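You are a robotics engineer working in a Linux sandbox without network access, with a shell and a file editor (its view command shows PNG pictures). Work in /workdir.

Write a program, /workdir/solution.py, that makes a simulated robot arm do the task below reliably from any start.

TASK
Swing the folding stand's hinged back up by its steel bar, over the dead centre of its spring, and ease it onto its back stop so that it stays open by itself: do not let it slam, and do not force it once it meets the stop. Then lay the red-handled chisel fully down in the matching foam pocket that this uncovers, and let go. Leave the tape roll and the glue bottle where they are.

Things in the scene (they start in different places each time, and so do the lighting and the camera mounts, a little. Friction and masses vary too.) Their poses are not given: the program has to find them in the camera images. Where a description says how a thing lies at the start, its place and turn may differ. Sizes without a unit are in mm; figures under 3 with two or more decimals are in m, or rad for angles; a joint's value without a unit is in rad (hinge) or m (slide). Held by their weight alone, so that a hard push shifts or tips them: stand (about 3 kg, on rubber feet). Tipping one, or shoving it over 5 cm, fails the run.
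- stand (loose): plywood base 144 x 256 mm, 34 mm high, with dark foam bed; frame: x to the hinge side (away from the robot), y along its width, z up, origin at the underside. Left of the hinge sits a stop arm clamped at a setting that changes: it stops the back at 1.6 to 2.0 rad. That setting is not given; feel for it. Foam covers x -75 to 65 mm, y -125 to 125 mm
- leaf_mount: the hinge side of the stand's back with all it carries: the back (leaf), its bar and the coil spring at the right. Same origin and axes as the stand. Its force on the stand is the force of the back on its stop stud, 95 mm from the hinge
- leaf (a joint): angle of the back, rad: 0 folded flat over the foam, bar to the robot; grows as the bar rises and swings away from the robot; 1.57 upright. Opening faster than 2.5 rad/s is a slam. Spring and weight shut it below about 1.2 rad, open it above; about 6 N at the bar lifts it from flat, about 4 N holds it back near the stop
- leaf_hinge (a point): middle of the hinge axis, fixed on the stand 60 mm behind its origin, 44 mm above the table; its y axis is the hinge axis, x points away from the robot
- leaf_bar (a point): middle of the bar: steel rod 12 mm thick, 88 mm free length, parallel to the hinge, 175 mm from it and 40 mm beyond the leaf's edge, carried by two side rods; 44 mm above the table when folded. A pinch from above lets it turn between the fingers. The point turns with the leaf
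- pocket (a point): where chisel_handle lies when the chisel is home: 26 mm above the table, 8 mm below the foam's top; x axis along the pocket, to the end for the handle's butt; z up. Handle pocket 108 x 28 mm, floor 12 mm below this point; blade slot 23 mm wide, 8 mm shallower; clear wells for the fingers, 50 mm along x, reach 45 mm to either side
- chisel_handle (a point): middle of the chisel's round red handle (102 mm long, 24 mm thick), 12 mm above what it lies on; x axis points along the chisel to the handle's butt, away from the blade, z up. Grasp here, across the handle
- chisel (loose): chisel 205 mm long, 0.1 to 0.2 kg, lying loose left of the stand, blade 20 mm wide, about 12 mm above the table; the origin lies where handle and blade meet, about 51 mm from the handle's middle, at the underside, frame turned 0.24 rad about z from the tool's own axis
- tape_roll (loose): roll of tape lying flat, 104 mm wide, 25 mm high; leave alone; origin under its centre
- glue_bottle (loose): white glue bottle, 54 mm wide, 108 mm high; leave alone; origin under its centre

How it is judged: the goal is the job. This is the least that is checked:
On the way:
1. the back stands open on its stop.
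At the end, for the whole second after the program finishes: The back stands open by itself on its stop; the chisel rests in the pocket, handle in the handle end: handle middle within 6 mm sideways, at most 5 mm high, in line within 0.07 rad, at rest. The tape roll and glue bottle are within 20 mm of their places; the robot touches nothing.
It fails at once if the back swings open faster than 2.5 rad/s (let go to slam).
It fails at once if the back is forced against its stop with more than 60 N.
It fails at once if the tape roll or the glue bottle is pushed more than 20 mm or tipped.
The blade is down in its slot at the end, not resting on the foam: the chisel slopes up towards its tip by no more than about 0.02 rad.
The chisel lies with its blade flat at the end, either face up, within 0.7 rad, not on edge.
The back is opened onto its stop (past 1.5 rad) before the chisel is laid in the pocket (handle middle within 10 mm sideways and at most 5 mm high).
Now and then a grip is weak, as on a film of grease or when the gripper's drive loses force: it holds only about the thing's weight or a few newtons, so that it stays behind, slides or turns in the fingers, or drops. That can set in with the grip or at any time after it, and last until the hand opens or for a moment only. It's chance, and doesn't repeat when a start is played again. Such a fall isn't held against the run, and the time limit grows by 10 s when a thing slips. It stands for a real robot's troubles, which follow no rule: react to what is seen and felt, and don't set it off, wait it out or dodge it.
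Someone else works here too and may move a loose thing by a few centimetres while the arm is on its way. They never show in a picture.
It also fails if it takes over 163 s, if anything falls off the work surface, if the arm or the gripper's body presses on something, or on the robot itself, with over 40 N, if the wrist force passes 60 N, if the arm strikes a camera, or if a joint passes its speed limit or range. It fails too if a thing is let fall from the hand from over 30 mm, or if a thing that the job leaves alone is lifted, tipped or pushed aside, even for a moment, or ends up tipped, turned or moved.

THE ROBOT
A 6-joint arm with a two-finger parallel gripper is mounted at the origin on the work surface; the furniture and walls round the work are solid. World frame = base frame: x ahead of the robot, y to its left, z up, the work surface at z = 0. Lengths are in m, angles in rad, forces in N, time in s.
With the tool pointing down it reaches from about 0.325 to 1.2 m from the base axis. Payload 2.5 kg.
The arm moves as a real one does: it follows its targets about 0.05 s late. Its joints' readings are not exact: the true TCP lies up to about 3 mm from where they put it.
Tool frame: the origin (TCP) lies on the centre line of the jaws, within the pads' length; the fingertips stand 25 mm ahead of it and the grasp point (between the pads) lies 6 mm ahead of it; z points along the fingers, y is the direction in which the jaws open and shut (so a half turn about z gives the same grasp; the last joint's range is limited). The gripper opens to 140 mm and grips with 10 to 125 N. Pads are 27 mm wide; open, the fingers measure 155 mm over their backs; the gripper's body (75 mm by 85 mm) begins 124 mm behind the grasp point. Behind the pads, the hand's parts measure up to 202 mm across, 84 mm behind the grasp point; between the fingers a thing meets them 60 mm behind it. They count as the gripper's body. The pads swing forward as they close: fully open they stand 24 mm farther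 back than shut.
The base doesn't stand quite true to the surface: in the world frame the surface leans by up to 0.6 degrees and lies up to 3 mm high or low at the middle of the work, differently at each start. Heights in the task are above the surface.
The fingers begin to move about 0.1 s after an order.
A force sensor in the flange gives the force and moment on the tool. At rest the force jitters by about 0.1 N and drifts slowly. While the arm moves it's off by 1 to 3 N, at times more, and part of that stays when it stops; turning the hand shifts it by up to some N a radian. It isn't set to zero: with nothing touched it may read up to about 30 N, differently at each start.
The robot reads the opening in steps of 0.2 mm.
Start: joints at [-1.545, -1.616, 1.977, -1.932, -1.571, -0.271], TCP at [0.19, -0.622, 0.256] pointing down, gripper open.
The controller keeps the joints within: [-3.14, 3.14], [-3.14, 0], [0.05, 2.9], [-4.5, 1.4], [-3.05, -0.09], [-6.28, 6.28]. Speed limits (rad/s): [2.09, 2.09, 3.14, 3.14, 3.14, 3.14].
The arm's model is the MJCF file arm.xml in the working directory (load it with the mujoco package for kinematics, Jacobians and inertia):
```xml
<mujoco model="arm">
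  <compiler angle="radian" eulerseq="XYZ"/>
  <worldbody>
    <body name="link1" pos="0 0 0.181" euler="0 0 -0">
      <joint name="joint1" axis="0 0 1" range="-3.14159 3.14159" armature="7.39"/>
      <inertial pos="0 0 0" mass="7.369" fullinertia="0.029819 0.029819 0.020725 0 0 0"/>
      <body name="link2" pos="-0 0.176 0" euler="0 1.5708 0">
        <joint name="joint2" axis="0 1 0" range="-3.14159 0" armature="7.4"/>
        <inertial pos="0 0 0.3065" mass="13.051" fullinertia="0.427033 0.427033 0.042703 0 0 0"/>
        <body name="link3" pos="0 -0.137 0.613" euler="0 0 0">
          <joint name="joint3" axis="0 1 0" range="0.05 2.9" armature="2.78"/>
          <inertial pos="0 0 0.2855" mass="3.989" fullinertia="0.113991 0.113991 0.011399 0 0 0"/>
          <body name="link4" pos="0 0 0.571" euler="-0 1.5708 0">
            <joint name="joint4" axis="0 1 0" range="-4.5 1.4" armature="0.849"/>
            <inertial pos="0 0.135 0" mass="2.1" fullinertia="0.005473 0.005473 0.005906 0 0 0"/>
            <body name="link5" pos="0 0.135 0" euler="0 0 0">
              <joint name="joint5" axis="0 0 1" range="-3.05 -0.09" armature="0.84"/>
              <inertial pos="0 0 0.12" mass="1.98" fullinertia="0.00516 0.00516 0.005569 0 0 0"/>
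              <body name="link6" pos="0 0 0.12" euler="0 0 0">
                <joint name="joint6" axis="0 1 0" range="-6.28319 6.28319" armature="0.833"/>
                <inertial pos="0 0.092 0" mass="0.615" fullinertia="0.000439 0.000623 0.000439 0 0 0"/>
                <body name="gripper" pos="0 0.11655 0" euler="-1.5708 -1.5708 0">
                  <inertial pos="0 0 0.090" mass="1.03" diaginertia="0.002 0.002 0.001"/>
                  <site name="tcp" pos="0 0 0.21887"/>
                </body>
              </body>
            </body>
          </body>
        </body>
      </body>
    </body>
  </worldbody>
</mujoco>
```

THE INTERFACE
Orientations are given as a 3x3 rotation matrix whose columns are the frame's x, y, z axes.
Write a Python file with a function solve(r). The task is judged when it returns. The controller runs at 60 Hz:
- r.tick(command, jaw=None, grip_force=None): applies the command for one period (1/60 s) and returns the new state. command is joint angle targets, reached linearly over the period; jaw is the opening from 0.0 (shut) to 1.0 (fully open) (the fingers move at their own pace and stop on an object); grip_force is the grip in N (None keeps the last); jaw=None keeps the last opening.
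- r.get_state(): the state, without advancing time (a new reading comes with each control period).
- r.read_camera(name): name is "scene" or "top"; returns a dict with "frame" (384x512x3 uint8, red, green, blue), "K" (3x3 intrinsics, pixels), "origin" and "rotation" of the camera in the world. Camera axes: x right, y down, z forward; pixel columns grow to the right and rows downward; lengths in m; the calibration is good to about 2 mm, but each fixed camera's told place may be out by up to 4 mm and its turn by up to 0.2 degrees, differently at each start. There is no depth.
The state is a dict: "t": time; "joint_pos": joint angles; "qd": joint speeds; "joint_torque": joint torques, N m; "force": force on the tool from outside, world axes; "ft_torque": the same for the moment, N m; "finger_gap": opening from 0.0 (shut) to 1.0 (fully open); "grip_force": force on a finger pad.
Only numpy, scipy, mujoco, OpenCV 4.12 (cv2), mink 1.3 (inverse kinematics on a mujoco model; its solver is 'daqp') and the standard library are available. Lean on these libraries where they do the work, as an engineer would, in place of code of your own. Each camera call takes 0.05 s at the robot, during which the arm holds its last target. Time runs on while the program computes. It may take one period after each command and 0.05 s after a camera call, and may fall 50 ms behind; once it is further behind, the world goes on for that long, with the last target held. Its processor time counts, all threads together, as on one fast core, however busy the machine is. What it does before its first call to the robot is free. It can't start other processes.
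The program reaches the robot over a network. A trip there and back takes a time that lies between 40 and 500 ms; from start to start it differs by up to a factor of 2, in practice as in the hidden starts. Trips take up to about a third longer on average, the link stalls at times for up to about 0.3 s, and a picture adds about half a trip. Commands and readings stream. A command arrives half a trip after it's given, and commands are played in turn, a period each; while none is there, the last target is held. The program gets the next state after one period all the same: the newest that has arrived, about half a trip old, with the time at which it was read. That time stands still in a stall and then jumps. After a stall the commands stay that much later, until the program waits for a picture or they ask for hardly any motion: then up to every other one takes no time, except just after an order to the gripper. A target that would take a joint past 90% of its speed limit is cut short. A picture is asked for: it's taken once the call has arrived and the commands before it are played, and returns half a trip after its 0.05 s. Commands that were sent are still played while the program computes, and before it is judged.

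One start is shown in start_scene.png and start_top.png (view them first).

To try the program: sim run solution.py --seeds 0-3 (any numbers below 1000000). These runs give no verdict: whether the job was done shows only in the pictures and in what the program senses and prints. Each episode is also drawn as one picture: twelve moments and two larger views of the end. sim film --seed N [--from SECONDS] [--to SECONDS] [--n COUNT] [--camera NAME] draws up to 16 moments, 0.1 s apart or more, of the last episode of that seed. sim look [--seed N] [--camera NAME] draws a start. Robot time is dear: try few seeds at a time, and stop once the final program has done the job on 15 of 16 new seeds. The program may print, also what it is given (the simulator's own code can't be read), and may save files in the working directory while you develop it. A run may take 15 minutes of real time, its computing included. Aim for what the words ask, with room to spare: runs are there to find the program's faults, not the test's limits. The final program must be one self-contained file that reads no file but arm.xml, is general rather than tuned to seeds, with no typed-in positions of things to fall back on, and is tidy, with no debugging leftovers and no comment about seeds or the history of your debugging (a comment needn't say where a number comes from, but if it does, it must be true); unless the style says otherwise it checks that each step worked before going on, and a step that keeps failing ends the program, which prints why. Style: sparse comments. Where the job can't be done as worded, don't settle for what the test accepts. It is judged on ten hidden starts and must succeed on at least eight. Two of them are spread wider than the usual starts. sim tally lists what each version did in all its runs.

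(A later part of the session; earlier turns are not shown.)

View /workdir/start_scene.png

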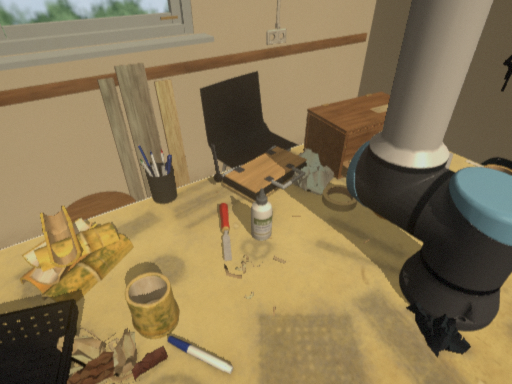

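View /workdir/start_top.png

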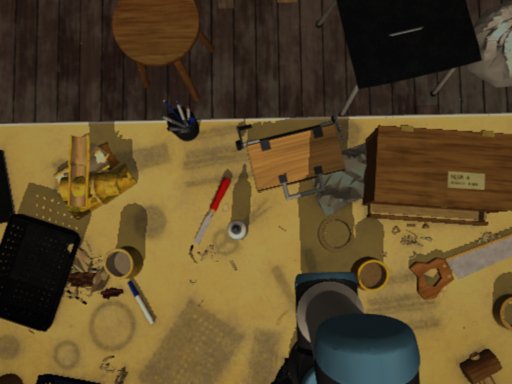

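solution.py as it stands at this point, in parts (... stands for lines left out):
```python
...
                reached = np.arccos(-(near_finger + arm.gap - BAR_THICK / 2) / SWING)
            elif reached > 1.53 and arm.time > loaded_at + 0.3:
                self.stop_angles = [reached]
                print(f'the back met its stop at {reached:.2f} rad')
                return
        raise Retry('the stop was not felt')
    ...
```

```bash
cd /workdir; cp solution.py v_debug.py; python - <<'E'
import re
L=open('solution.py').read().split('\n')
keep=("the back met its stop","{trouble}","done:","stopped:")
open('solution.py','w').write('\n'.join(l for l in L if not (l.strip().startswith('print(') and not any(k in l for k in keep))))
E
cat -n solution.py | sed -n 1,420p
```

```bash
cd /workdir; sleep 1; cat -n solution.py | sed -n '420,$p'
```

```text
     1	"""Swing the folding stand open onto its stop, then lay the chisel in its foam pocket.
     2	
     3	A pose is (x, y, z, yaw, pitch, roll) in the bench frame: the world as the top camera sees it,
     4	with the work surface at z = 0. The arm's offset from that frame is found by touch.
     5	A hand pose has its origin at the TCP, y along the jaws and z pointing back up the hand.
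     6	"""
     7	from collections import Counter, deque
     8	from itertools import product
     9	
    10	import cv2
    11	import mink
    12	import mujoco
    13	import numpy as np
    14	from scipy.ndimage import map_coordinates
    15	from scipy.optimize import minimize
    16	from scipy.spatial.transform import Rotation
    17	
    18	cv2.setNumThreads(1)
    19	
    20	MM = 1e-3
    21	DT = 1 / 60
    22	X, Y, Z, YAW, PITCH, ROLL = range(6)
    23	TIME_LIMIT, SLIP_ALLOWANCE = 162.0, 10.0
    24	LINK_DELAY = 0.75
    25	TURN_RATE = 1.4
    26	
    27	FULL_GAP, TIP, PAD_WIDTH, PAD_THICK = 140 * MM, 25 * MM, 27 * MM, 7.5 * MM
    28	SENSOR_LEVER = 0.35
    29	HINGE_X, HINGE_Z, SWING = 60 * MM, 44 * MM, 175 * MM
    30	BAR_THICK, BAR_LENGTH = 12 * MM, 88 * MM
    31	FLOOR_Z, FOAM_Z, POCKET_Z = 14 * MM, 34 * MM, 26 * MM
    32	HANDLE_RADIUS = 12 * MM
    33	
    34	BAR_GAP, PICK_GAPS, RELEASE_GAP = 38 * MM, (42 * MM, 32 * MM), 36 * MM
    35	TRAVEL_Z, SHOW_Z = 0.30, 0.075
    36	LOOKOUT = (0.42, -0.15, TRAVEL_Z)
    37	
    38	
    39	class Retry(Exception):
    40	    """A step did not work: back away, look afresh and try again."""
    41	
    42	
    43	class Slip(Retry):
    44	    """Something slipped in the fingers."""
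    45	
    46	
    47	class GiveUp(Exception):
    48	    """The job cannot be finished."""
    49	
    50	
    51	# ---------------------------------------------------------------- geometry
    52	
    53	def pose_of(x=0.0, y=0.0, z=0.0, yaw=0.0, pitch=0.0, roll=0.0):
    54	    return np.array([x, y, z, yaw, pitch, roll], float)
    55	
    56	
    57	def axes(pose):
    58	    if pose.ndim > 1:
    59	        return Rotation.from_euler('ZYX', pose[:, 3:]).as_matrix()
    60	    quat, matrix = np.empty(4), np.empty(9)
    61	    mujoco.mju_euler2Quat(quat, pose[3:], 'zyx')
    62	    mujoco.mju_quat2Mat(matrix, quat)
    63	    return matrix.reshape(3, 3)
    64	
    65	
    66	def to_bench(pose, points):
    67	    return np.asarray(points) @ np.swapaxes(axes(pose), -1, -2) + pose[..., None, :3]
    68	
    69	
    70	def to_local(pose, points):
    71	    return (points - pose[..., None, :3]) @ axes(pose)
    72	
    73	
    74	def compose(pose, local):
    75	    """The pose that is `local` in the frame of `pose`, its yaw kept continuous."""
    76	    angles = Rotation.from_matrix(axes(pose) @ axes(local)).as_euler('ZYX')
    77	    angles[..., 0] = nearest(angles[..., 0], pose[YAW] + local[..., YAW])
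    78	    return np.concatenate([local[..., :3] @ axes(pose).T + pose[:3], angles], -1)
    79	
    80	
    81	def relative(frame, pose):
    82	    angles = Rotation.from_matrix(axes(frame).T @ axes(pose)).as_euler('ZYX')
    83	    return np.r_[to_local(frame, pose[:3])[0], angles]
    84	
    85	
    86	def nearest(angle, to):
    87	    return to + (angle - to + np.pi) % (2 * np.pi) - np.pi
    88	
    89	
    90	def ease(u):
    91	    u = np.clip(u, 0, 1)
    92	    return u * u * (3 - 2 * u)
    93	
    94	
    95	def tip_reach(gap):
    96	    """How far the fingertips stand ahead of the TCP: they swing back on a 100 mm link."""
    97	    return TIP - 0.1 * (1 - np.sqrt(1 - (gap / 0.2 - 0.049) ** 2))
    98	
    99	
   100	def bar_point(stand, angle):
   101	    return to_bench(stand, [HINGE_X - SWING * np.cos(angle), 0, HINGE_Z + SWING * np.sin(angle)])[0]
   102	
   103	
   104	# ---------------------------------------------------------------- vision
   105	
   106	class View:
   107	    def __init__(self, shot, shift=0.0):
   108	        self.K, self.R = np.array(shot['K']), np.array(shot['rotation'])
   109	        self.origin = np.array(shot['origin']) + shift
   110	        self.red, green, self.blue = cv2.split(shot['frame'].astype(np.float32))
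   111	        self.light = np.log(self.red + 5)
   112	        self.steel = self.blue - 0.6 * self.red
   113	        self.warmth = (self.red - self.blue) / (self.red + self.blue + 20)
   114	        self.redness = (self.red - green) / (self.red + green + 20)
   115	
   116	    def sample(self, image, points):
   117	        p = (points - self.origin) @ self.R @ self.K.T
   118	        return map_coordinates(image, [p[..., 1] / p[..., 2], p[..., 0] / p[..., 2]], order=1, mode='nearest')
   119	
   120	    def step(self, image, points, normals, span):
   121	        """Rise of the image along the normals, summed over the points."""
   122	        rise = self.sample(image, points + span * normals) - self.sample(image, points - span * normals)
   123	        return rise.sum(-1)
   124	
   125	    def plan(self, image, z, cell):
   126	        """The image resampled on a level grid over the arm's working area, and that grid."""
   127	        grid = np.stack(np.meshgrid(np.arange(0.15, 0.9, cell), np.arange(-0.3, 0.75, cell), [z],
   128	                                    indexing='ij'), -1)[:, :, 0]
   129	        return self.sample(image, grid), grid
   130	
   131	    def at_height(self, point, z):
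   132	        return self.origin + (point - self.origin) * (z - self.origin[Z]) / (point[Z] - self.origin[Z])
   133	
   134	
   135	def outline(*chains, z=0.0, mirror=True):
   136	    """Points and normals along polylines (in mm) that have their bright side to the left."""
   137	    points, normals = [], []
   138	    for chain in chains:
   139	        for a, b in zip(np.array(chain[:-1]), np.array(chain[1:])):
   140	            length = np.hypot(*(b - a))
   141	            count = max(1, round(length / 3))
   142	            for u in (np.arange(count) + 0.5) / count:
   143	                points.append(np.r_[(a + u * (b - a)) * MM, z])
   144	                normals.append([(a[1] - b[1]) / length, (b[0] - a[0]) / length, 0])
   145	    model = np.array([points, normals])
   146	    return np.concatenate([model, model * [1, -1, 1]], 1) if mirror else model
   147	
   148	
   149	def circle(x, y, radius, sides):
   150	    return [(x + radius * np.cos(a), y + radius * np.sin(a)) for a in np.linspace(0, 2 * np.pi, sides + 1)]
   151	
   152	
   153	LEAF = outline([(54, 0), (54, 62), (27, 62), (27, 88), (54, 88)], [(-75, 36), (-75, 0)],
   154	               [(-75, 120), (-75, 64)], [(-72, 61), (-50, 61), (-50, 39), (-72, 39)], z=49.5 * MM)
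   155	DOTS = outline(circle(45, 112, 4, 8), circle(-55, 112, 4, 8), z=FOAM_Z)
   156	FOAM = outline([(-75, 0), (-75, 125), (40, 125)])
   157	POCKET = outline([(54, 0), (54, 14), (25, 14), (25, 45), (-25, 45), (-25, 14), (-54, 14), (-54, 0)])
   158	POT_FOOT = outline([(36 * np.cos(a), 36 * np.sin(a)) for a in np.linspace(4.4, np.pi, 6)])
   159	
   160	
   161	def edge_score(view, image, model, pose, span):
   162	    return view.step(image, to_bench(pose, model[0]), model[1] @ np.swapaxes(axes(pose), -1, -2), span)
   163	
   164	
   165	def wall_score(view, image, model, pose, span):
   166	    """Edges of the foam: a dark wall that faces the camera ends at its foot, else at its rim."""
   167	    points, normals = to_bench(pose, model[0]), model[1] @ np.swapaxes(axes(pose), -1, -2)
   168	    points[..., Z] = np.where(((view.origin - points) * normals).sum(-1) > 0, FLOOR_Z, FOAM_Z)
   169	    return view.step(image, points, normals, span)
   170	
   171	
   172	def leaf_score(view, pose, span):
   173	    return edge_score(view, view.red, LEAF, pose, span) / LEAF.shape[1]
   174	
   175	
   176	def foam_score(view, pose, span):
   177	    """The four dots on the foam; its outline, which shadows blur, only guides the coarse steps."""
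   178	    rim = wall_score(view, view.red, FOAM, pose, span) / FOAM.shape[1]
   179	    return edge_score(view, view.red, DOTS, pose, min(span, 4 * MM)) / DOTS.shape[1] + rim * (1 if span > 2.5 * MM else 0.15)
   180	
   181	
   182	def pocket_score(view, pose, span):
   183	    return wall_score(view, view.light, POCKET, pose, span) / POCKET.shape[1]
   184	
   185	
   186	def chisel_score(view, pose, span):
   187	    """Silhouette of the round red handle and of the flat grey blade."""
   188	    centre = pose[..., None, :3]
   189	    axis, flat, face = np.moveaxis(axes(pose)[..., None, :, :], -1, 0)
   190	    axis = axis + [0, 0, 0.025]  # at pitch 0 it lies as it rests on its tapered handle
   191	    ray = centre - view.origin
   192	    side = np.cross(axis, ray / np.linalg.norm(ray, axis=-1, keepdims=True))
   193	    sine = np.clip(np.linalg.norm(side, axis=-1, keepdims=True), 0.4, 1)
   194	    side, bulge = side / sine, 10 * np.sqrt(1 - sine ** 2) / sine
   195	    width = 8.8 * abs((flat * side).sum(-1, keepdims=True)) + 0.5 * abs((face * side).sum(-1, keepdims=True))
   196	
   197	    def flanks(image, first, last, count, half):
   198	        spine = centre + np.linspace(first, last, count)[:, None] * MM * axis
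   199	        return sum(view.step(image, spine + sign * half * MM * side, -sign * side, span) for sign in (1, -1))
   200	
   201	    def end(image, at, half, inward):
   202	        line = centre + (at * axis + np.linspace(-0.7, 0.7, 8)[:, None] * half * side) * MM
   203	        return view.step(image, line, inward * axis, span)
   204	
   205	    handle = (flanks(view.redness, -44, 46, 24, 11) + end(view.redness, 51 + bulge, 10, -1)
   206	              + end(view.redness, -48.5 - bulge, 10, 1))
   207	    blade = (flanks(view.steel, -150, -82, 22, width) + flanks(view.steel, -70, -58, 4, 4)
   208	             + end(view.steel, -154, width, 1))
   209	    return 1.5 * handle + blade / 45
   210	
   211	
   212	def best_of(score, views, poses, span):
   213	    return poses[np.argmax(sum(score(view, poses, span) for view in views))]
   214	
   215	
   216	def around(pose, ranges):
   217	    """All poses reached from `pose` by the given local offsets, one list for each freedom."""
   218	    return compose(pose, np.array(list(product(*(ranges.get(k, [0.0]) for k in range(6))))))
   219	
   220	
   221	def refine(score, views, pose, free=(X, Y, YAW), spans=(4 * MM, 2 * MM)):
   222	    unit = np.diag([0, 0, 0, 0.01, 0.01, 0.1])
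   223	    unit[:3, :3] = axes(pose).T * MM
   224	    unit = unit[list(free)]
   225	    for span in spans:
   226	        simplex = np.vstack([np.zeros(len(free)), np.eye(len(free)) * 0.6 * span / MM])
   227	        fit = minimize(lambda v: -sum(score(view, pose + v @ unit, span) for view in views),
   228	                       simplex[0], method='Nelder-Mead',
   229	                       options={'initial_simplex': simplex, 'xatol': 0.1, 'fatol': np.inf, 'maxfev': 200})
   230	        pose = pose + fit.x @ unit
   231	    return pose
   232	
   233	
   234	def track(score, views, stand):
   235	    """The stand's pose, which may have changed by some centimetres."""
   236	    reach = np.arange(-60, 61, 6) * MM
   237	    poses = around(stand, {X: reach, Y: reach, YAW: np.linspace(-0.24, 0.24, 7)})
   238	    return refine(score, views, best_of(score, views, poses, 6 * MM))
   239	
   240	
   241	def find_shut_stand(top):
   242	    cell, half = 4 * MM, 36
   243	    image, grid = top.plan(top.warmth, 49 * MM, cell)
   244	    u, v = np.mgrid[-half:half + 1, -half:half + 1] * cell / MM
   245	    found = []
   246	    for yaw in np.arange(-0.8, 0.81, 0.05):
   247	        x, y = u * np.cos(yaw) + v * np.sin(yaw), abs(v * np.cos(yaw) - u * np.sin(yaw))
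   248	
   249	        def boxes(*limits):
   250	            return np.any([(x > a) & (x < b) & (y >= c) & (y < d) for a, b, c, d in limits], 0)
   251	
   252	        steel = boxes((27, 54, 62, 88), (-72, -50, 39, 61), (54, 63, 0, 120), (-121, -109, 0, 56),
   253	                      (-115, -72, 44, 56))
   254	        wood = boxes((-75, 54, 0, 120), (-132, -80, 0, 68), (63, 75, 0, 110)) & ~steel
   255	        match = cv2.matchTemplate(image, np.float32(wood / wood.sum() - steel / steel.sum()), cv2.TM_CCORR)
   256	        _, peak, _, (col, row) = cv2.minMaxLoc(match)
   257	        found.append((peak, *grid[row + half, col + half, :2], yaw))
   258	    _, x, y, yaw = max(found)
   259	    return refine(leaf_score, [top], pose_of(x, y, yaw=yaw))
   260	
   261	
   262	def find_pocket(top, stand):
   263	    """The pocket's pose in the stand's frame; its blade slot runs to the side that has room."""
   264	    poses = around(compose(stand, pose_of(yaw=np.pi / 2)),
   265	                   {X: np.arange(-80, 81, 4) * MM, Y: np.arange(-32, 49, 4) * MM, YAW: [-0.1, 0, 0.1]})
   266	    seen = refine(pocket_score, [top], best_of(pocket_score, [top], poses, 5 * MM))
   267	    if pocket_score(top, seen, 4 * MM) < 0.4:
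   268	        raise Retry('the pocket is not in sight')
   269	    pocket = relative(stand, seen) + pose_of(z=POCKET_Z)
   270	    if abs(pocket[YAW] - np.pi / 2) < 0.04:  # square to the stand, whose heading is known better
   271	        pocket[YAW] = np.pi / 2
   272	    pocket[YAW] -= np.pi * (pocket[Y] < 0)
   273	    return pocket
   274	
   275	
   276	def find_chisel(top, scene, stand):
   277	    views = [top, scene]
   278	    image, grid = top.plan(top.redness, HANDLE_RADIUS, 2 * MM)
   279	    _, labels, stats, _ = cv2.connectedComponentsWithStats(np.uint8(image > 0.36))
   280	    found = []
   281	    for label in 1 + np.flatnonzero(stats[1:, cv2.CC_STAT_AREA] > 150):
   282	        blob = grid[labels == label]
   283	        centre = blob.mean(0)
   284	        axis = np.linalg.svd(blob - centre, full_matrices=False)[2][0]
   285	        found.append(around(pose_of(*centre, np.arctan2(axis[Y], axis[X])),
   286	                            {X: np.arange(-30, 31, 3) * MM, YAW: np.add.outer([0, np.pi], [-0.04, 0, 0.04]).ravel()}))
   287	    if not found:
   288	        raise Retry('the chisel is not in sight')
   289	    chisel = refine(chisel_score, [top], best_of(chisel_score, [top], np.vstack(found), 4 * MM))
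   290	    if chisel_score(top, chisel, 3 * MM) < 25:
   291	        raise Retry('the chisel is not in sight')
   292	    if over_stand(stand, to_bench(chisel, np.outer(np.linspace(-0.145, 0.045, 20), [1, 0, 0]))).any():
   293	        poses = np.array([np.r_[top.at_height(chisel[:3], z), chisel[YAW], pitch, 0]
   294	                          for z in np.arange(12, 60, 3) * MM for pitch in np.arange(-0.4, 0.41, 0.04)])
   295	        chisel = refine(chisel_score, views, best_of(chisel_score, views, poses, 4 * MM), (X, Y, Z, YAW, PITCH))
   296	    return chisel
   297	
   298	
   299	def find_roll(views, chisel):
   300	    """How far the blade is turned from flat, by its width in each view; 0 unless that is clear."""
   301	    rolls = np.linspace(-1.5, 1.5, 21)
   302	    scores = 0
   303	    for view in views:
   304	        seen = refine(chisel_score, [view], chisel, (X, Y, YAW), [3 * MM])
   305	        scores = scores + chisel_score(view, seen + np.outer(rolls, pose_of(roll=1)), 2 * MM)
   306	    return rolls[scores.argmax()] if scores.max() > scores[abs(rolls) < 0.35].max() + 3 else 0.0
   307	
   308	
   309	def find_held_chisel(views, gripped):
   310	    """The chisel in the hand: as `gripped`, unless it is clearly seen to have slid or tilted."""
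   311	    def total(pose):
   312	        return sum(chisel_score(view, pose, 3 * MM) for view in views)
   313	
   314	    poses = around(gripped, {X: np.arange(-40, 41, 4) * MM, Z: [-6 * MM, 0], PITCH: np.arange(-0.6, 0.31, 0.03)})
   315	    seen = refine(chisel_score, views, best_of(chisel_score, views, poses, 4 * MM), (X, Z, PITCH))
   316	    change = relative(gripped, seen)
   317	    if total(seen) < 1.04 * total(gripped):
   318	        return gripped
   319	    return compose(gripped, change * (abs(change) > [2.5 * MM, 1, 2 * MM, 1, 0.03, 1]))
   320	
   321	
   322	def droops(view, gripped):
   323	    """Whether the view fits a chisel that hangs by its handle clearly better than a level one."""
   324	    def best(pitches):
   325	        near = np.array([-3, 0, 3]) * MM
   326	        poses = around(gripped, {X: np.arange(-12, 13, 4) * MM, Y: near, Z: near, PITCH: pitches})
   327	        return chisel_score(view, poses, 4 * MM).max()
   328	
   329	    return best(np.arange(-0.7, -0.19, 0.03)) > 1.15 * best(np.arange(-0.12, 0.13, 0.03)) + 5
   330	
   331	
   332	def newly_red(before, after):
   333	    """Whether red shows where it did not before. The hand can only hide the handle, never add to it."""
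   334	    fresh = (after.redness > 0.42) & (cv2.dilate(np.uint8(before.redness > 0.34), np.ones((3, 3))) == 0)
   335	    return cv2.erode(np.uint8(fresh), np.ones((2, 2))).sum() > 2
   336	
   337	
   338	def find_bottle(top, last):
   339	    cell = 3 * MM
   340	    radius = np.hypot(*np.mgrid[-14:15, -14:15]) * cell / MM
   341	
   342	    def ring(image, inner, outer):
   343	        mask = (radius >= inner) & (radius < outer)
   344	        return cv2.filter2D(image, -1, np.float32(mask / mask.sum()))
   345	
   346	    warmth, grid = top.plan(top.warmth, 75 * MM, cell)
   347	    light = np.log(top.plan(top.blue, 75 * MM, cell)[0] + 5)
   348	    grey_disc = ring(warmth, 30, 40) - ring(warmth, 0, 25)
   349	    dark_cap = ring(light, 17, 25) - ring(light, 0, 11)
   350	    match = np.maximum(grey_disc, 0) * np.maximum(dark_cap, 0)
   351	    if last is not None:
   352	        match *= np.linalg.norm(grid[..., :2] - last[:2], axis=-1) < 0.08
   353	    if match.max() < 0.02:
   354	        raise Retry('the glue bottle is not in sight')
   355	    return grid.reshape(-1, 3)[match.argmax()] * [1, 1, 0]
   356	
   357	
   358	def find_pen_pot(views, stand):
   359	    """The dark pot at the stand's left, by the near half of its foot; None if there is none."""
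   360	    def score(view, pose, span):
   361	        return edge_score(view, view.light, POT_FOOT, pose, span) / POT_FOOT.shape[1]
   362	
   363	    poses = around(pose_of(*stand[:2]), {X: np.arange(-0.2, 0.3, 0.006), Y: np.arange(0.13, 0.45, 0.006)})
   364	    pot = poses[np.argmax(np.minimum(*(score(view, poses, 7 * MM) for view in views)))]
   365	    pot = refine(score, views, pot, (X, Y), [4 * MM])
   366	    return pot[:3] if min(score(view, pot, 7 * MM) for view in views) > 0.45 else None
   367	
   368	
   369	def find_clutter(top, stand, chisel, known):
   370	    """Places left of the stand where the bench is too busy with edges to be bare, `known` ones aside."""
   371	    light, grid = top.plan(top.light, 50 * MM, 4 * MM)
   372	    edges = cv2.morphologyEx(light, cv2.MORPH_GRADIENT, np.ones((3, 3))) > 0.25
   373	    busy = cv2.blur(np.float32(edges), (13, 13)) > 0.55
   374	    spots = grid[::5, ::5][cv2.dilate(np.uint8(busy), np.ones((5, 5)))[::5, ::5] > 0] * [1, 1, 0]
   375	    keep = (to_local(stand, spots)[:, Y] > 0.2) & (np.linalg.norm(spots - chisel[:3], axis=1) < 0.35)
   376	    keep &= np.any(abs(to_local(chisel, spots)[:, :2] + [0.05, 0]) > [0.14, 0.045], 1)
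   377	    for foot in known:
   378	        keep &= np.linalg.norm(spots - foot, axis=1) > 0.08
   379	    return spots[keep]
   380	
   381	
   382	def over_stand(stand, points, margin=0.0):
   383	    local = to_local(stand, points)
   384	    return (abs(local[:, X] + 5 * MM) < 72 * MM + margin) & (abs(local[:, Y]) < 128 * MM + margin)
   385	
   386	
   387	def ground_under(points, stand, pocket):
   388	    """Height of the bench, the foam or the floor of the finger wells under each point."""
   389	    in_wells = np.all(abs(to_local(pocket, points)[:, :2]) < [23 * MM, 43 * MM], 1)
   390	    return np.where(in_wells, FLOOR_Z, np.where(over_stand(stand, points, 2 * MM), FOAM_Z, 0))
   391	
   392	
   393	# ---------------------------------------------------------------- clearance
   394	
   395	def rings(foot, profile):
   396	    turn = np.linspace(0, 2 * np.pi, 18, endpoint=False)
   397	    return foot + MM * np.array([(r * np.cos(a), r * np.sin(a), z) for r, z in profile for a in turn])
   398	
   399	
   400	def bottle_points(foot):
   401	    return rings(foot, [(27, 15), (27, 45), (27, 74), (14, 90), (6, 108)])
   402	
   403	
   404	def pot_points(foot):
   405	    return np.empty((0, 3)) if foot is None else rings(foot, [(37, 15), (38, 45), (39, 75), (40, 102), (43, 135), (40, 170)])
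   406	
   407	
   408	def columns(feet, height):
   409	    return np.vstack([np.reshape(feet, (-1, 3)) + [0, 0, z] for z in np.arange(0.03, height, 0.04)])
   410	
   411	
   412	def along_chains(stand, chains):
   413	    points = [np.linspace(a, b, int(np.linalg.norm(np.subtract(a, b)) / 14) + 2)
   414	              for chain in chains for a, b in zip(chain, chain[1:])]
   415	    return to_bench(stand, np.vstack(points) * MM)
   416	
   417	
   418	def base_points(stand):
   419	    corners = [(50, 128), (-77, 128), (-77, -128), (70, -128), (70, 133), (50, 133)]
   420	    return along_chains(stand, [[(x, y, z) for x, y in corners] for z in (14, 34)])
```

```text
   420	    return along_chains(stand, [[(x, y, z) for x, y in corners] for z in (14, 34)])
   421	
   422	
   423	def back_points(stand, angle):
   424	    """The stop arm with its knob, and the back standing open at `angle`."""
   425	    def at(radius, y):
   426	        return 58 - radius * np.cos(angle), y, 44 + radius * np.sin(angle)
   427	
   428	    board = [[at(radius, 125), at(radius, -125)] for radius in range(0, 136, 15)]
   429	    bar = [at(135, 56), at(181, 56), at(181, -56), at(135, -56)]
   430	    knob = [(48, 156, 44), (72, 156, 44), (72, 140, 32), (48, 140, 32), (48, 140, 56)]
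   431	    return along_chains(stand, [*board, bar, knob, [at(0, 142), at(105, 142), at(105, 105)]])
   432	
   433	
   434	def fingertips(hand, gap):
   435	    half = gap / 2 + PAD_THICK
   436	    return to_bench(hand, list(product((-PAD_WIDTH / 2, PAD_WIDTH / 2), (-half, half), [-tip_reach(gap)])))
   437	
   438	
   439	def hand_boxes(gap):
   440	    half = gap / 2 / MM
   441	    sizes = [(14, half + 8, -25, 45), (20, half + 31, 45, 120), (38, 65, 118, 215), (60, 60, 215, 400)]
   442	    return MM * np.array([[(-x, -y, low), (x, y, high)] for x, y, low, high in sizes])
   443	
   444	
   445	def chisel_boxes(held):
   446	    return MM * np.array([[(-51, -12, -12), (51, 12, 12)], [(-154, -10, -6), (-51, 10, 3)]]) + held[:3]
   447	
   448	
   449	def clearance(poses, boxes, points):
   450	    """Least distance from the points to boxes carried at each pose; negative when inside."""
   451	    local = to_local(poses, points).astype(np.float32)
   452	    least = np.inf
   453	    for low, high in boxes.astype(np.float32):
   454	        out = np.maximum(low - local, local - high)
   455	        deepest = np.maximum(np.maximum(out[..., X], out[..., Y]), out[..., Z])
   456	        outside = np.maximum(out, 0)
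   457	        distance = np.sqrt(np.einsum('...i,...i', outside, outside)) + np.minimum(deepest, 0)
   458	        least = np.minimum(least, distance.min(-1))
   459	    return least
   460	
   461	
   462	def hand_at(target, lean, depth):
   463	    """The hand pose, rolled by `lean`, that has the target's origin `depth` ahead of the TCP."""
   464	    return compose(np.r_[target[:ROLL], lean], pose_of(z=depth))
   465	
   466	
   467	def choose_lean(target, depth, gap, solids, doubtful=None, most=0.25):
   468	    """The lean nearest to the target's own roll that keeps the hand clear, and the room it leaves."""
   469	    leans = np.linspace(-most, most, 11)
   470	    hands = np.array([hand_at(target, lean, depth) for lean in leans])
   471	    room = clearance(hands, hand_boxes(gap), solids)
   472	    merit = np.minimum(room, 12 * MM) - 8 * MM * abs(leans - target[ROLL])
   473	    if doubtful is not None:
   474	        merit += 0.4 * np.minimum(clearance(hands, hand_boxes(gap), doubtful), 10 * MM)
   475	    return leans[merit.argmax()], room[merit.argmax()]
   476	
   477	
   478	def choose_grasp(chisel, solids, doubtful):
   479	    """The hand pose and opening for the pick: on the handle's middle unless that is cramped."""
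   480	    options = []
   481	    for gap, shift in product(PICK_GAPS, np.array([0, 4, -4, 8, -8, 25]) * MM):
   482	        target, depth = compose(chisel, pose_of(shift)), TIP - HANDLE_RADIUS + 1 * MM
   483	        lean, room = choose_lean(target, depth, gap, solids, doubtful)
   484	        merit = min(room, 8 * MM) - 0.25 * abs(shift) + 0.2 * gap
   485	        options.append((merit, room, hand_at(target, lean, depth), gap))
   486	    _, room, grasp, gap = max(options, key=lambda option: option[0])
   487	    if room < -3 * MM:
   488	        raise Retry('there is no room for the hand at the chisel')
   489	    return grasp, gap
   490	
   491	
   492	def sweep(path):
   493	    poses = []
   494	    for a, b in zip(path, path[1:]):
   495	        count = int(max(np.linalg.norm((b - a)[:3]) / 0.02, abs(b - a)[YAW] / 0.15)) + 1
   496	        poses.append(np.linspace(a, b, count + 1)[1:])
   497	    return np.vstack(poses)
   498	
   499	
   500	def plan_carry(start, goal, held, stand, solids, doubtful):
   501	    """Waypoints for the hand: ease off the ground, draw the blade from under any overhang, rise,
   502	    go to a free spot, turn there, cross over and come down."""
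   503	    boxes = np.vstack([hand_boxes(2 * HANDLE_RADIUS), chisel_boxes(held)])
   504	
   505	    def cost(path):
   506	        poses = sweep(path)
   507	        squeeze = np.maximum(0, 1 - clearance(poses, boxes, solids) / 0.02)
   508	        risk = np.maximum(0, 1 - clearance(poses, boxes[[0, 1, 4, 5]], doubtful) / 0.04)
   509	        return 30 * (squeeze ** 2).sum() + (risk ** 2).sum() + 0.05 * len(poses)
   510	
   511	    low = start + pose_of(z=5 * MM)
   512	    draws = [low]
   513	    if not over_stand(stand, to_bench(start, [(0.045, 0, 0), (-0.05, 0, 0), (-0.14, 0, 0)])).any():
   514	        draws += [low + reach * pose_of(np.cos(start[YAW] + turn), np.sin(start[YAW] + turn))
   515	                  for reach in (0.025, 0.05, 0.09, 0.13, 0.17) for turn in (0, -0.25, 0.25, -0.6, 0.6, -1.3, 1.3)]
   516	    drawn = min(draws, key=lambda pose: cost([start, low, pose, pose + pose_of(z=0.2)]))
   517	    spots = to_bench(stand, [(x, y, 0) for x in (-0.2, -0.12, -0.05) for y in (0.05, 0.14, 0.22, 0.3)])
   518	    yaws = [yaw for yaw in nearest(goal[YAW], start[YAW]) + np.array([-2, 0, 2]) * np.pi
   519	            if abs(yaw) < 5.5 and abs(yaw - start[YAW]) < 4.8]
   520	    plans = []
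   521	    for rise, spot, yaw in product((0, 0.065, 0.185), [drawn, *spots], yaws):
   522	        z = max(goal[Z] + rise, start[Z] + 0.02)
   523	        path = [drawn, np.r_[drawn[:2], z, start[3:]], np.r_[spot[:2], z, start[3:]],
   524	                np.r_[spot[:2], z, yaw, goal[4:]], np.r_[goal[:2], z, yaw, goal[4:]], np.r_[goal[:3], yaw, goal[4:]]]
   525	        turns_over_stand = over_stand(stand, to_bench(path[3], [(0, 0, 0), (-0.15, 0, 0)])).any()
   526	        plans.append((cost(path) + 20 * rise + 0.5 * turns_over_stand, path))
   527	    return [low] + min(plans, key=lambda plan: plan[0])[1]
   528	
   529	
   530	# ---------------------------------------------------------------- arm
   531	
   532	class Arm:
   533	    def __init__(self, robot):
   534	        model = mujoco.MjModel.from_xml_path('arm.xml')
   535	        self.target, self.measured = mink.Configuration(model), mink.Configuration(model)
   536	        self.task = mink.FrameTask('tcp', 'site', position_cost=1.0, orientation_cost=1.0)
   537	        self.robot = robot
   538	        self.deadline = TIME_LIMIT
   539	        self.offset, self.zero, self.peak = np.zeros(3), np.zeros(6), np.zeros(3)
   540	        self.wrenches = deque(maxlen=10)
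   541	        self.read(robot.get_state())
   542	        self.target.update(self.measured.q)
   543	        heading = self.measured.get_transform_frame_to_world('tcp', 'site').rotation().as_matrix()[:, X]
   544	        self.pose = pose_of(*self.at, np.arctan2(heading[Y], heading[X]))
   545	
   546	    def read(self, state):
   547	        self.time, self.gap, self.pinch = state['t'], state['finger_gap'] * FULL_GAP, state['grip_force']
   548	        self.measured.update(np.array(state['joint_pos']))
   549	        self.at = self.measured.get_transform_frame_to_world('tcp', 'site').translation() - self.offset
   550	        self.wrenches.append(np.r_[state['force'], state['ft_torque']])
   551	        self.force, self.moment = np.split(np.mean(list(self.wrenches)[-2:], 0) - self.zero, 2)
   552	        self.peak = max(self.peak, self.force, key=np.linalg.norm)
   553	
   554	    def tick(self, pose=None, gap=None, force=None):
   555	        if pose is not None:
   556	            self.pose = pose
   557	            turn = mink.SO3.from_matrix(axes(pose) * [1, -1, -1])
   558	            self.task.set_target(mink.SE3.from_rotation_and_translation(turn, pose[:3] + self.offset))
   559	            for _ in range(2):
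   560	                self.target.integrate_inplace(mink.solve_ik(self.target, [self.task], 1.0, 'daqp', 1e-6), 1.0)
   561	        self.read(self.robot.tick(self.target.q, jaw=None if gap is None else gap / FULL_GAP, grip_force=force))
   562	        if self.time > self.deadline:
   563	            raise GiveUp('out of time')
   564	
   565	    def hold(self, seconds):
   566	        end = self.time + seconds
   567	        while self.time < end:
   568	            self.tick()
   569	
   570	    def settle(self):
   571	        """Wait until the readings show the outcome of the commands sent so far."""
   572	        self.hold(LINK_DELAY)
   573	        end = self.time + 1.0
   574	        while np.linalg.norm(self.at - self.pose[:3]) > 0.3 * MM and self.time < end:
   575	            self.tick()
   576	
   577	    def tare(self):
   578	        self.settle()
   579	        self.hold(0.15)
   580	        self.zero = np.mean(self.wrenches, 0)
   581	        self.tick()
   582	
   583	    def jaws(self, gap, force=None):
   584	        self.tick(gap=gap, force=force)
   585	        self.hold(LINK_DELAY + 0.3)
   586	
   587	    def move(self, goal, speed=0.35, watch=None):
   588	        """A straight, smooth move; False if it was cut short because `watch` returned true."""
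   589	        start, span = self.pose, goal - self.pose
   590	        way, turn = np.linalg.norm(span[:3]), abs(span[3:]).max()
   591	        seconds = max(1.5 * way / speed, 1.5 * turn / TURN_RATE, np.sqrt(6 * way / 1.2), np.sqrt(6 * turn / 6.0))
   592	        for u in np.linspace(0, 1, int(seconds / DT) + 2)[1:]:
   593	            self.tick(start + span * ease(u))
   594	            if watch and watch():
   595	                return False
   596	        return True
   597	
   598	    def creep(self, way, lead, touched):
   599	        """Feel along `way`, never more than `lead` ahead of the readings, which bounds the force
   600	        however late they are. On a touch, fall back to where it was felt and return True."""
   601	        start, length = self.pose, np.linalg.norm(way)
   602	        direction, sent = np.r_[way / length, 0, 0, 0], 0.0
   603	        self.peak = np.zeros(3)
   604	        while not touched():
   605	            reached = (self.at - start[:3]) @ direction[:3]
   606	            if reached > length - 0.2 * MM:
   607	                return False
   608	            sent = max(sent, min(sent + lead * DT / 0.45, reached + lead, length))
   609	            self.tick(start + sent * direction)
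   610	        self.move(start + (self.at - start[:3]) @ direction[:3] * direction)
   611	        return True
   612	
   613	    def calibrate(self, error):
   614	        """Take the hand to be really at its present pose less `error`."""
   615	        self.offset, self.at = self.offset + error, self.at - error
   616	        self.pose = self.pose - pose_of(*error)
   617	
   618	    def side_force(self):
   619	        """Level force at the fingertips, from the moment, which is the quieter reading."""
   620	        return np.array([-self.moment[Y], self.moment[X], 0]) / SENSOR_LEVER
   621	
   622	
   623	# ---------------------------------------------------------------- the job
   624	
   625	class Job:
   626	    def __init__(self, robot):
   627	        self.robot, self.arm = robot, Arm(robot)
   628	        self.scene_shift = np.zeros(3)
   629	        self.stand = self.pocket = self.bottle = self.pot = None
   630	        self.stop_angles = [1.6, 2.0]
   631	        self.calibrated = self.bench_felt = self.handled = False
   632	
   633	    def look(self, names=('top', 'scene')):
   634	        self.arm.hold(0.1)
   635	        views = [View(self.robot.read_camera(name), self.scene_shift * (name == 'scene')) for name in names]
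   636	        self.arm.tick()
   637	        return views
   638	
   639	    def withdraw(self):
   640	        arm = self.arm
   641	        arm.move(compose(arm.pose, pose_of(z=0.1)) if arm.pose[Z] < 0.15 else arm.pose, 0.2)
   642	        arm.move(np.r_[arm.pose[:2], TRAVEL_Z, arm.pose[YAW], 0, 0])
   643	        arm.move(pose_of(*LOOKOUT, arm.pose[YAW]), 0.45)
   644	
   645	    def approach(self, hover):
   646	        hover[YAW] = nearest(hover[YAW], -np.pi / 2)
   647	        above = compose(hover, pose_of(z=0.1))
   648	        self.arm.move(np.r_[above[:2], TRAVEL_Z, hover[3:]], 0.45)
   649	        self.arm.move(above)
   650	        self.arm.move(hover, 0.2)
   651	
   652	    def survey(self):
   653	        """Find the stand and the bottle; returns the views and whether the back is open."""
   654	        top, scene = views = self.look()
   655	        self.bottle = find_bottle(top, self.bottle)
   656	        shut = find_shut_stand(top)
   657	        opened = track(foam_score, [top], shut if self.stand is None else self.stand)
   658	        shut_score, open_score = leaf_score(top, shut, 3 * MM), foam_score(top, opened, 3 * MM)
   659	        if max(shut_score, open_score) < 25:
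   660	            raise Retry('the stand is not in sight')
   661	        is_open = open_score > shut_score
   662	        self.stand = opened if is_open else shut
   663	        score, nearby = foam_score if is_open else leaf_score, np.arange(-16, 17, 2) * MM
   664	        guess = best_of(score, [scene], around(self.stand, {X: nearby, Y: nearby}), 4 * MM)
   665	        shift = (self.stand - refine(score, [scene], guess, (X, Y)))[:3]
   666	        scene.origin, self.scene_shift = scene.origin + shift, self.scene_shift + shift
   667	        if self.pot is None:
   668	            self.pot = find_pen_pot(views, self.stand)
   669	        return views, is_open
   670	
   671	    def stand_moved(self, score, views):
   672	        """The stand's new pose if it is no longer where it was, else None."""
   673	        stand = track(score, views, self.stand)
   674	        change = relative(self.stand, stand)
   675	        return stand if np.hypot(*change[:2]) > 4 * MM or abs(change[YAW]) > 0.03 else None
   676	
   677	    # ---- opening the back
   678	
   679	    def open_back(self):
   680	        arm = self.arm
   681	        depth = 10 * MM
   682	        bar = pose_of(*bar_point(self.stand, 0), self.stand[YAW] - np.pi / 2)
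   683	        lean, room = choose_lean(bar, depth, BAR_GAP, bottle_points(self.bottle), most=0.2)
   684	        if room < -3 * MM:
   685	            raise Retry('the glue bottle leaves no room for the hand at the bar')
   686	        grasp = hand_at(bar, lean, depth)
   687	        arm.tick(gap=BAR_GAP, force=10)
   688	        if arm.pose[Y] < LOOKOUT[Y] - 0.1:
   689	            arm.move(pose_of(*LOOKOUT, bar[YAW]), 0.5)
   690	        self.approach(compose(grasp, pose_of(z=36 * MM)))
   691	        if self.stand_moved(leaf_score, self.look()) is not None:
   692	            raise Retry('the stand was moved')
   693	        arm.move(grasp, 0.06)
   694	        if not self.calibrated:
   695	            self.feel_bar(grasp)
   696	        arm.jaws(0, 20)
   697	        if not 8 * MM < arm.gap < 15 * MM:
   698	            arm.jaws(BAR_GAP)
   699	            raise Retry('the bar is not in the fingers')
   700	        self.swing(bar, lean, depth)
   701	
   702	    def feel_bar(self, grasp):
   703	        """Find the arm's offset from the camera by touching the bar and then one of its side rods."""
   704	        arm = self.arm
   705	        ahead, left, _ = axes(self.stand).T
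   706	        arm.tare()
   707	        gap = BAR_GAP
   708	        while np.linalg.norm(arm.side_force()) < 0.7 and arm.gap > BAR_THICK:
   709	            gap = min(gap, max(gap - 8 * MM * DT, arm.gap - 3.5 * MM))
   710	            arm.tick(gap=gap)
   711	        if arm.gap <= BAR_THICK:
   712	            error = 0.0
   713	        else:
   714	            error = np.sign(arm.side_force() @ ahead) * (arm.gap - BAR_THICK) / 2
   715	        arm.calibrate(error * ahead)
   716	        arm.tick(gap=20 * MM)
   717	        arm.move(grasp)
   718	        play = (BAR_LENGTH - PAD_WIDTH) / 2
   719	        arm.move(grasp + pose_of(*left) * (play - 10 * MM), 0.05)
   720	        arm.tare()
   721	        if not arm.creep(left * 22 * MM, 1.5 * MM, lambda: arm.side_force() @ left < -0.8):
   722	            raise Retry('the side rod was not felt')
   723	        arm.calibrate(((arm.pose - grasp)[:3] @ left - play) * left)
   724	        arm.move(grasp, 0.06)
   725	        self.calibrated = True
   726	
   727	    def swing(self, bar, lean, depth):
   728	        """Lift the bar in a pinch, carry it over the dead centre between loosened fingers, then let
   729	        it run on the far finger alone, so that nothing can press it against the stop."""
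   730	        arm = self.arm
   731	        ahead = pose_of(*axes(self.stand)[:, X])
   732	        loose_from, hand_over, slack = 0.65, 1.45, 3 * MM
   733	
   734	        def hand(angle):
   735	            # The bar rolls down the near pad at first; at the dead centre the fingers slip deeper.
   736	            rolled = np.interp(angle, [0, loose_from, 1.05, 1.4], [0, 3.5 * MM, 6 * MM, -8 * MM])
   737	            return hand_at(np.r_[bar_point(self.stand, angle), bar[3:]], lean * (1 - ease(angle)), depth + rolled)
   738	
   739	        for angle in hand_over * ease(np.linspace(0, 1, int(6.0 / DT))):
   740	            loose = ease((angle - loose_from) / 0.1)
   741	            arm.tick(hand(angle), gap=BAR_THICK + slack * loose if loose else None)
   742	            if arm.gap < BAR_THICK / 2:
   743	                arm.tick(gap=BAR_GAP)
   744	                raise Slip('the bar slipped from the fingers')
   745	
   746	        near_finger = -SWING * np.cos(hand_over) - (BAR_THICK + slack) / 2
   747	        loaded_at, reached = arm.time, 0.0
   748	        for angle in np.arange(hand_over, 2.2, 0.14 * DT):
   749	            gap = BAR_THICK + slack + SWING * (np.cos(hand_over) - np.cos(angle))
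   750	            arm.tick(hand(angle) - ahead * (gap - BAR_THICK - slack) / 2 - pose_of(z=TIP - tip_reach(gap)), gap=gap)
   751	            if arm.pinch > 0.2:
   752	                loaded_at = arm.time
   753	                reached = np.arccos(-(near_finger + arm.gap - BAR_THICK / 2) / SWING)
   754	            elif reached > 1.53 and arm.time > loaded_at + 0.3:
   755	                self.stop_angles = [reached]
   756	                print(f'the back met its stop at {reached:.2f} rad')
   757	                return
   758	        raise Retry('the stop was not felt')
   759	
   760	    # ---- laying the chisel
   761	
   762	    def tall_things(self):
   763	        return np.vstack([bottle_points(self.bottle), pot_points(self.pot)]
   764	                         + [back_points(self.stand, a) for a in self.stop_angles])
   765	
   766	    def lay_chisel(self, chisel, top, scene):
   767	        clutter = find_clutter(top, self.stand, chisel, [foot for foot in (self.bottle, self.pot) if foot is not None])
   768	        # The bottle counts as endlessly tall here, so that the chisel is not carried over it.
   769	        doubtful = np.vstack([columns(clutter, 0.12), columns(self.bottle, 0.3)])
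   770	        solids = self.tall_things()
   771	        if np.isclose(chisel[Z], HANDLE_RADIUS):
   772	            solids = np.vstack([solids, base_points(self.stand)])
   773	        held = self.pick(chisel, *choose_grasp(chisel, solids, doubtful), scene)
   774	        self.carry(held, plan_carry(self.arm.pose, self.show_pose(held), held, self.stand, solids, doubtful))
   775	        self.insert(*self.aim(held))
   776	
   777	    def pick(self, chisel, grasp, gap, scene):
   778	        """Grip the handle with the fingertips just clear of the ground; returns its pose in the hand."""
   779	        arm = self.arm
   780	        grasp[YAW] = nearest(grasp[YAW], -np.pi / 2)
   781	        on_bench = np.isclose(chisel[Z], HANDLE_RADIUS)
   782	        tips = fingertips(grasp, gap)
   783	        landing = np.max(ground_under(tips, self.stand, compose(self.stand, self.pocket)) - tips[:, Z])
   784	        arm.tick(gap=gap, force=10)
   785	        self.approach(compose(grasp, pose_of(z=max(landing, 0) + 40 * MM)))
   786	        views = self.look()
   787	        if newly_red(scene, views[1]):
   788	            raise Retry('the chisel was moved')
   789	        if self.stand_moved(foam_score, views) is not None:
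   790	            raise Retry('the stand was moved')
   791	
   792	        margin = 3 * MM if self.bench_felt else 9 * MM
   793	        start = max(landing + margin, 0)
   794	        end = landing - margin - MM if on_bench else -1 * MM
   795	        arm.move(grasp + pose_of(z=start), 0.06)
   796	        arm.tare()
   797	        felt = arm.creep(np.array([0, 0, end - start]), 0.6 * MM, lambda: arm.force[Z] > 2.5)
   798	        if on_bench:
   799	            if not felt:
   800	                raise Retry('the bench was not felt')
   801	            arm.calibrate(np.array([0, 0, arm.pose[Z] - grasp[Z] - landing]))
   802	            self.bench_felt = True
   803	        if felt:
   804	            arm.move(arm.pose + pose_of(z=max(1 * MM, 2.3 * MM - 9 * MM * abs(grasp[ROLL]))))
   805	        self.handled = True
   806	        arm.jaws(0, 40)
   807	        if not 18 * MM < arm.gap < 28 * MM:
   808	            arm.jaws(gap)
   809	            raise Retry('the handle is not in the fingers')
   810	        return relative(arm.pose, chisel) * [1, 0, 1, 0, 0, 1]
   811	
   812	    def hand_for(self, place, held):
   813	        """The hand pose that holds the chisel level at `place`, as flat as the open back allows."""
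   814	        target = np.r_[place[:3], nearest(place[YAW], self.arm.pose[YAW]), np.clip(-held[PITCH], -0.35, 0.35),
   815	                       -held[ROLL]]
   816	        lean, _ = choose_lean(target, -held[Z], RELEASE_GAP, back_points(self.stand, min(self.stop_angles)), most=0.3)
   817	        return compose(np.r_[target[:ROLL], lean], pose_of(*-held[:3]))
   818	
   819	    def show_pose(self, held):
   820	        """Above the foam in front of the pocket, well clear of the back."""
   821	        return self.hand_for(compose(self.stand, self.pocket + pose_of(-18 * MM, z=SHOW_Z - POCKET_Z)), held)
   822	
   823	    def check_grip(self):
   824	        if self.arm.gap < 15 * MM:
   825	            self.arm.tick(gap=RELEASE_GAP)
   826	            raise Slip('the chisel slipped from the fingers')
   827	
   828	    def carry(self, held, path):
   829	        """Follow the path, with a look after rising and whenever the grip is felt to shift.
   830	        A chisel that droops or snags is put back down."""
   831	        arm = self.arm
   832	        risen, turned = 2, 4
   833	        pinch = arm.pinch
   834	
   835	        def shifted():
   836	            self.check_grip()
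   837	            if leg > risen and np.linalg.norm(arm.side_force()) > 7:
   838	                raise Slip('the chisel snagged on the way')
   839	            return leg > risen and abs(arm.pinch - pinch) > 1.0
   840	
   841	        try:
   842	            for leg, pose in enumerate(path):
   843	                arrived = False
   844	                while not arrived:
   845	                    arrived = arm.move(pose, 0.075 if leg > turned else 0.12, shifted)
   846	                    if not arrived or leg in (risen, turned):
   847	                        scene, = self.look(['scene'])
   848	                        self.check_grip()
   849	                        if droops(scene, compose(arm.pose, held)):
   850	                            raise Slip('the chisel drooped in the fingers')
   851	                        pinch = arm.pinch
   852	        except Slip:
   853	            if arm.gap > 15 * MM:
   854	                for pose in path[risen:leg][::-1] + [path[1] + pose_of(z=6 * MM)]:
   855	                    arm.move(pose, 0.12)
   856	                arm.jaws(PICK_GAPS[0])
   857	            raise
   858	
   859	    def aim(self, held):
   860	        """A last look at the stand and the grip; returns the hand pose that lays the chisel home."""
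   861	        for _ in range(3):
   862	            views = self.look()
   863	            self.check_grip()
   864	            seen = relative(self.arm.pose, find_held_chisel(views, compose(self.arm.pose, held)))
   865	            stand = self.stand_moved(foam_score, views)
   866	            if stand is None:
   867	                break
   868	            self.stand = stand
   869	            self.arm.move(self.show_pose(held), 0.1, self.check_grip)
   870	        pocket = compose(self.stand, self.pocket)
   871	        home = self.hand_for(pocket, seen)
   872	        tips = fingertips(home, 2 * HANDLE_RADIUS)
   873	        return home, max(0, np.max(ground_under(tips, self.stand, pocket) - tips[:, Z]))
   874	
   875	    def insert(self, home, short):
   876	        """Lower the chisel until it lands, or the fingertips do `short` before it, and let go."""
   877	        arm = self.arm
   878	        floor = home[Z] + short
   879	        heading = axes(pose_of(yaw=home[YAW]))[:2, :2]
   880	        arm.move(np.r_[home[:2], arm.pose[Z], home[3:]], 0.1, self.check_grip)
   881	        arm.move(home + pose_of(z=max(24 * MM, short + 7 * MM)), 0.08, self.check_grip)
   882	
   883	        def touched():
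   884	            self.check_grip()
   885	            return arm.force[Z] > 3 or np.linalg.norm(arm.moment) > 0.3
   886	
   887	        # Shifts in mm (to the butt, aside) to try, by what the height says has landed.
   888	        butt_on_rim = [(-2.5, 0), (-5, 0), (-7.5, 0)]
   889	        blade_on_foam = [(2.5, 0), (1, 2), (1, -2), (5, 0), (2, 4), (2, -4)]
   890	        handle_on_step = [(3, 0), (0, 0)]
   891	        centre = home[:2]
   892	        for _ in range(8):
   893	            arm.tare()
   894	            for lead, level in ((2.0 * MM, floor + 5 * MM), (0.9 * MM, floor - 5 * MM)):
   895	                way = level - arm.pose[Z]
   896	                if way < -0.3 * MM and arm.creep(np.array([0, 0, way]), lead, touched):
   897	                    break
   898	            height = arm.pose[Z] - home[Z]
   899	            arm.move(arm.pose + pose_of(z=1.5 * MM))
   900	            if height < short + 5 * MM or arm.time > arm.deadline - 14:
   901	                break
   902	            arm.hold(0.3)
   903	            push = np.linalg.norm(arm.peak[:2])
   904	            tries = handle_on_step if height < 9 * MM else butt_on_rim if height > 16 * MM and butt_on_rim else blade_on_foam
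   905	            if push > max(2.0, 0.7 * arm.peak[Z]):
   906	                spot = centre = arm.pose[:2] + 1.5 * MM * arm.peak[:2] / push
   907	            elif tries:
   908	                spot = centre + heading @ tries.pop(0) * MM
   909	            else:
   910	                break
   911	            arm.move(np.r_[spot, arm.pose[2:]])
   912	        arm.jaws(RELEASE_GAP, 10)
   913	
   914	    def is_home(self, chisel):
   915	        """The heights allow for the pocket's walls, which hide the chisel's underside from the camera."""
   916	        error = relative(compose(self.stand, self.pocket), chisel)
   917	        butt, tip = to_bench(error, [(51 * MM, 0, 0), (-154 * MM, 0, 0)])
   918	        return (abs(error[X]) < 6 * MM and abs(error[Y]) < 4 * MM and abs(error[YAW]) < 0.04
   919	                and abs(error[ROLL]) < 0.65 and butt[Z] < 11 * MM and tip[Z] < 9 * MM)
   920	
   921	    def step(self):
   922	        """Look, and do what is next; True once nothing is left to do."""
   923	        (top, scene), is_open = self.survey()
   924	        if not is_open:
   925	            self.open_back()
   926	            return False
   927	        if self.pocket is None:
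   928	            self.pocket = find_pocket(top, self.stand)
   929	        chisel = find_chisel(top, scene, self.stand)
   930	        if self.handled:
   931	            chisel[ROLL] = find_roll([top, scene], chisel)
   932	        if self.is_home(chisel):
   933	            return True
   934	        if self.arm.time > self.arm.deadline - 25:
   935	            raise GiveUp('the chisel is not in its pocket and there is no time for another try')
   936	        self.lay_chisel(chisel, top, scene)
   937	        return False
   938	
   939	    def run(self):
   940	        troubles = Counter()
   941	        while True:
   942	            try:
   943	                if self.step():
   944	                    return
   945	            except Retry as trouble:
   946	                print(f'{self.arm.time:.0f} s: {trouble}')
   947	                troubles[str(trouble)] += 1
   948	                if isinstance(trouble, Slip):
   949	                    self.arm.deadline = TIME_LIMIT + SLIP_ALLOWANCE
   950	            self.withdraw()
   951	            for reason, count in troubles.items():
   952	                if count >= 4:
   953	                    raise GiveUp(f'{reason}, {count} times')
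   954	
   955	
   956	def solve(r):
   957	    try:
   958	        Job(r).run()
   959	        print('done: the back is open and the chisel is in its pocket')
   960	    except GiveUp as reason:
   961	        print(f'stopped: {reason}')
```

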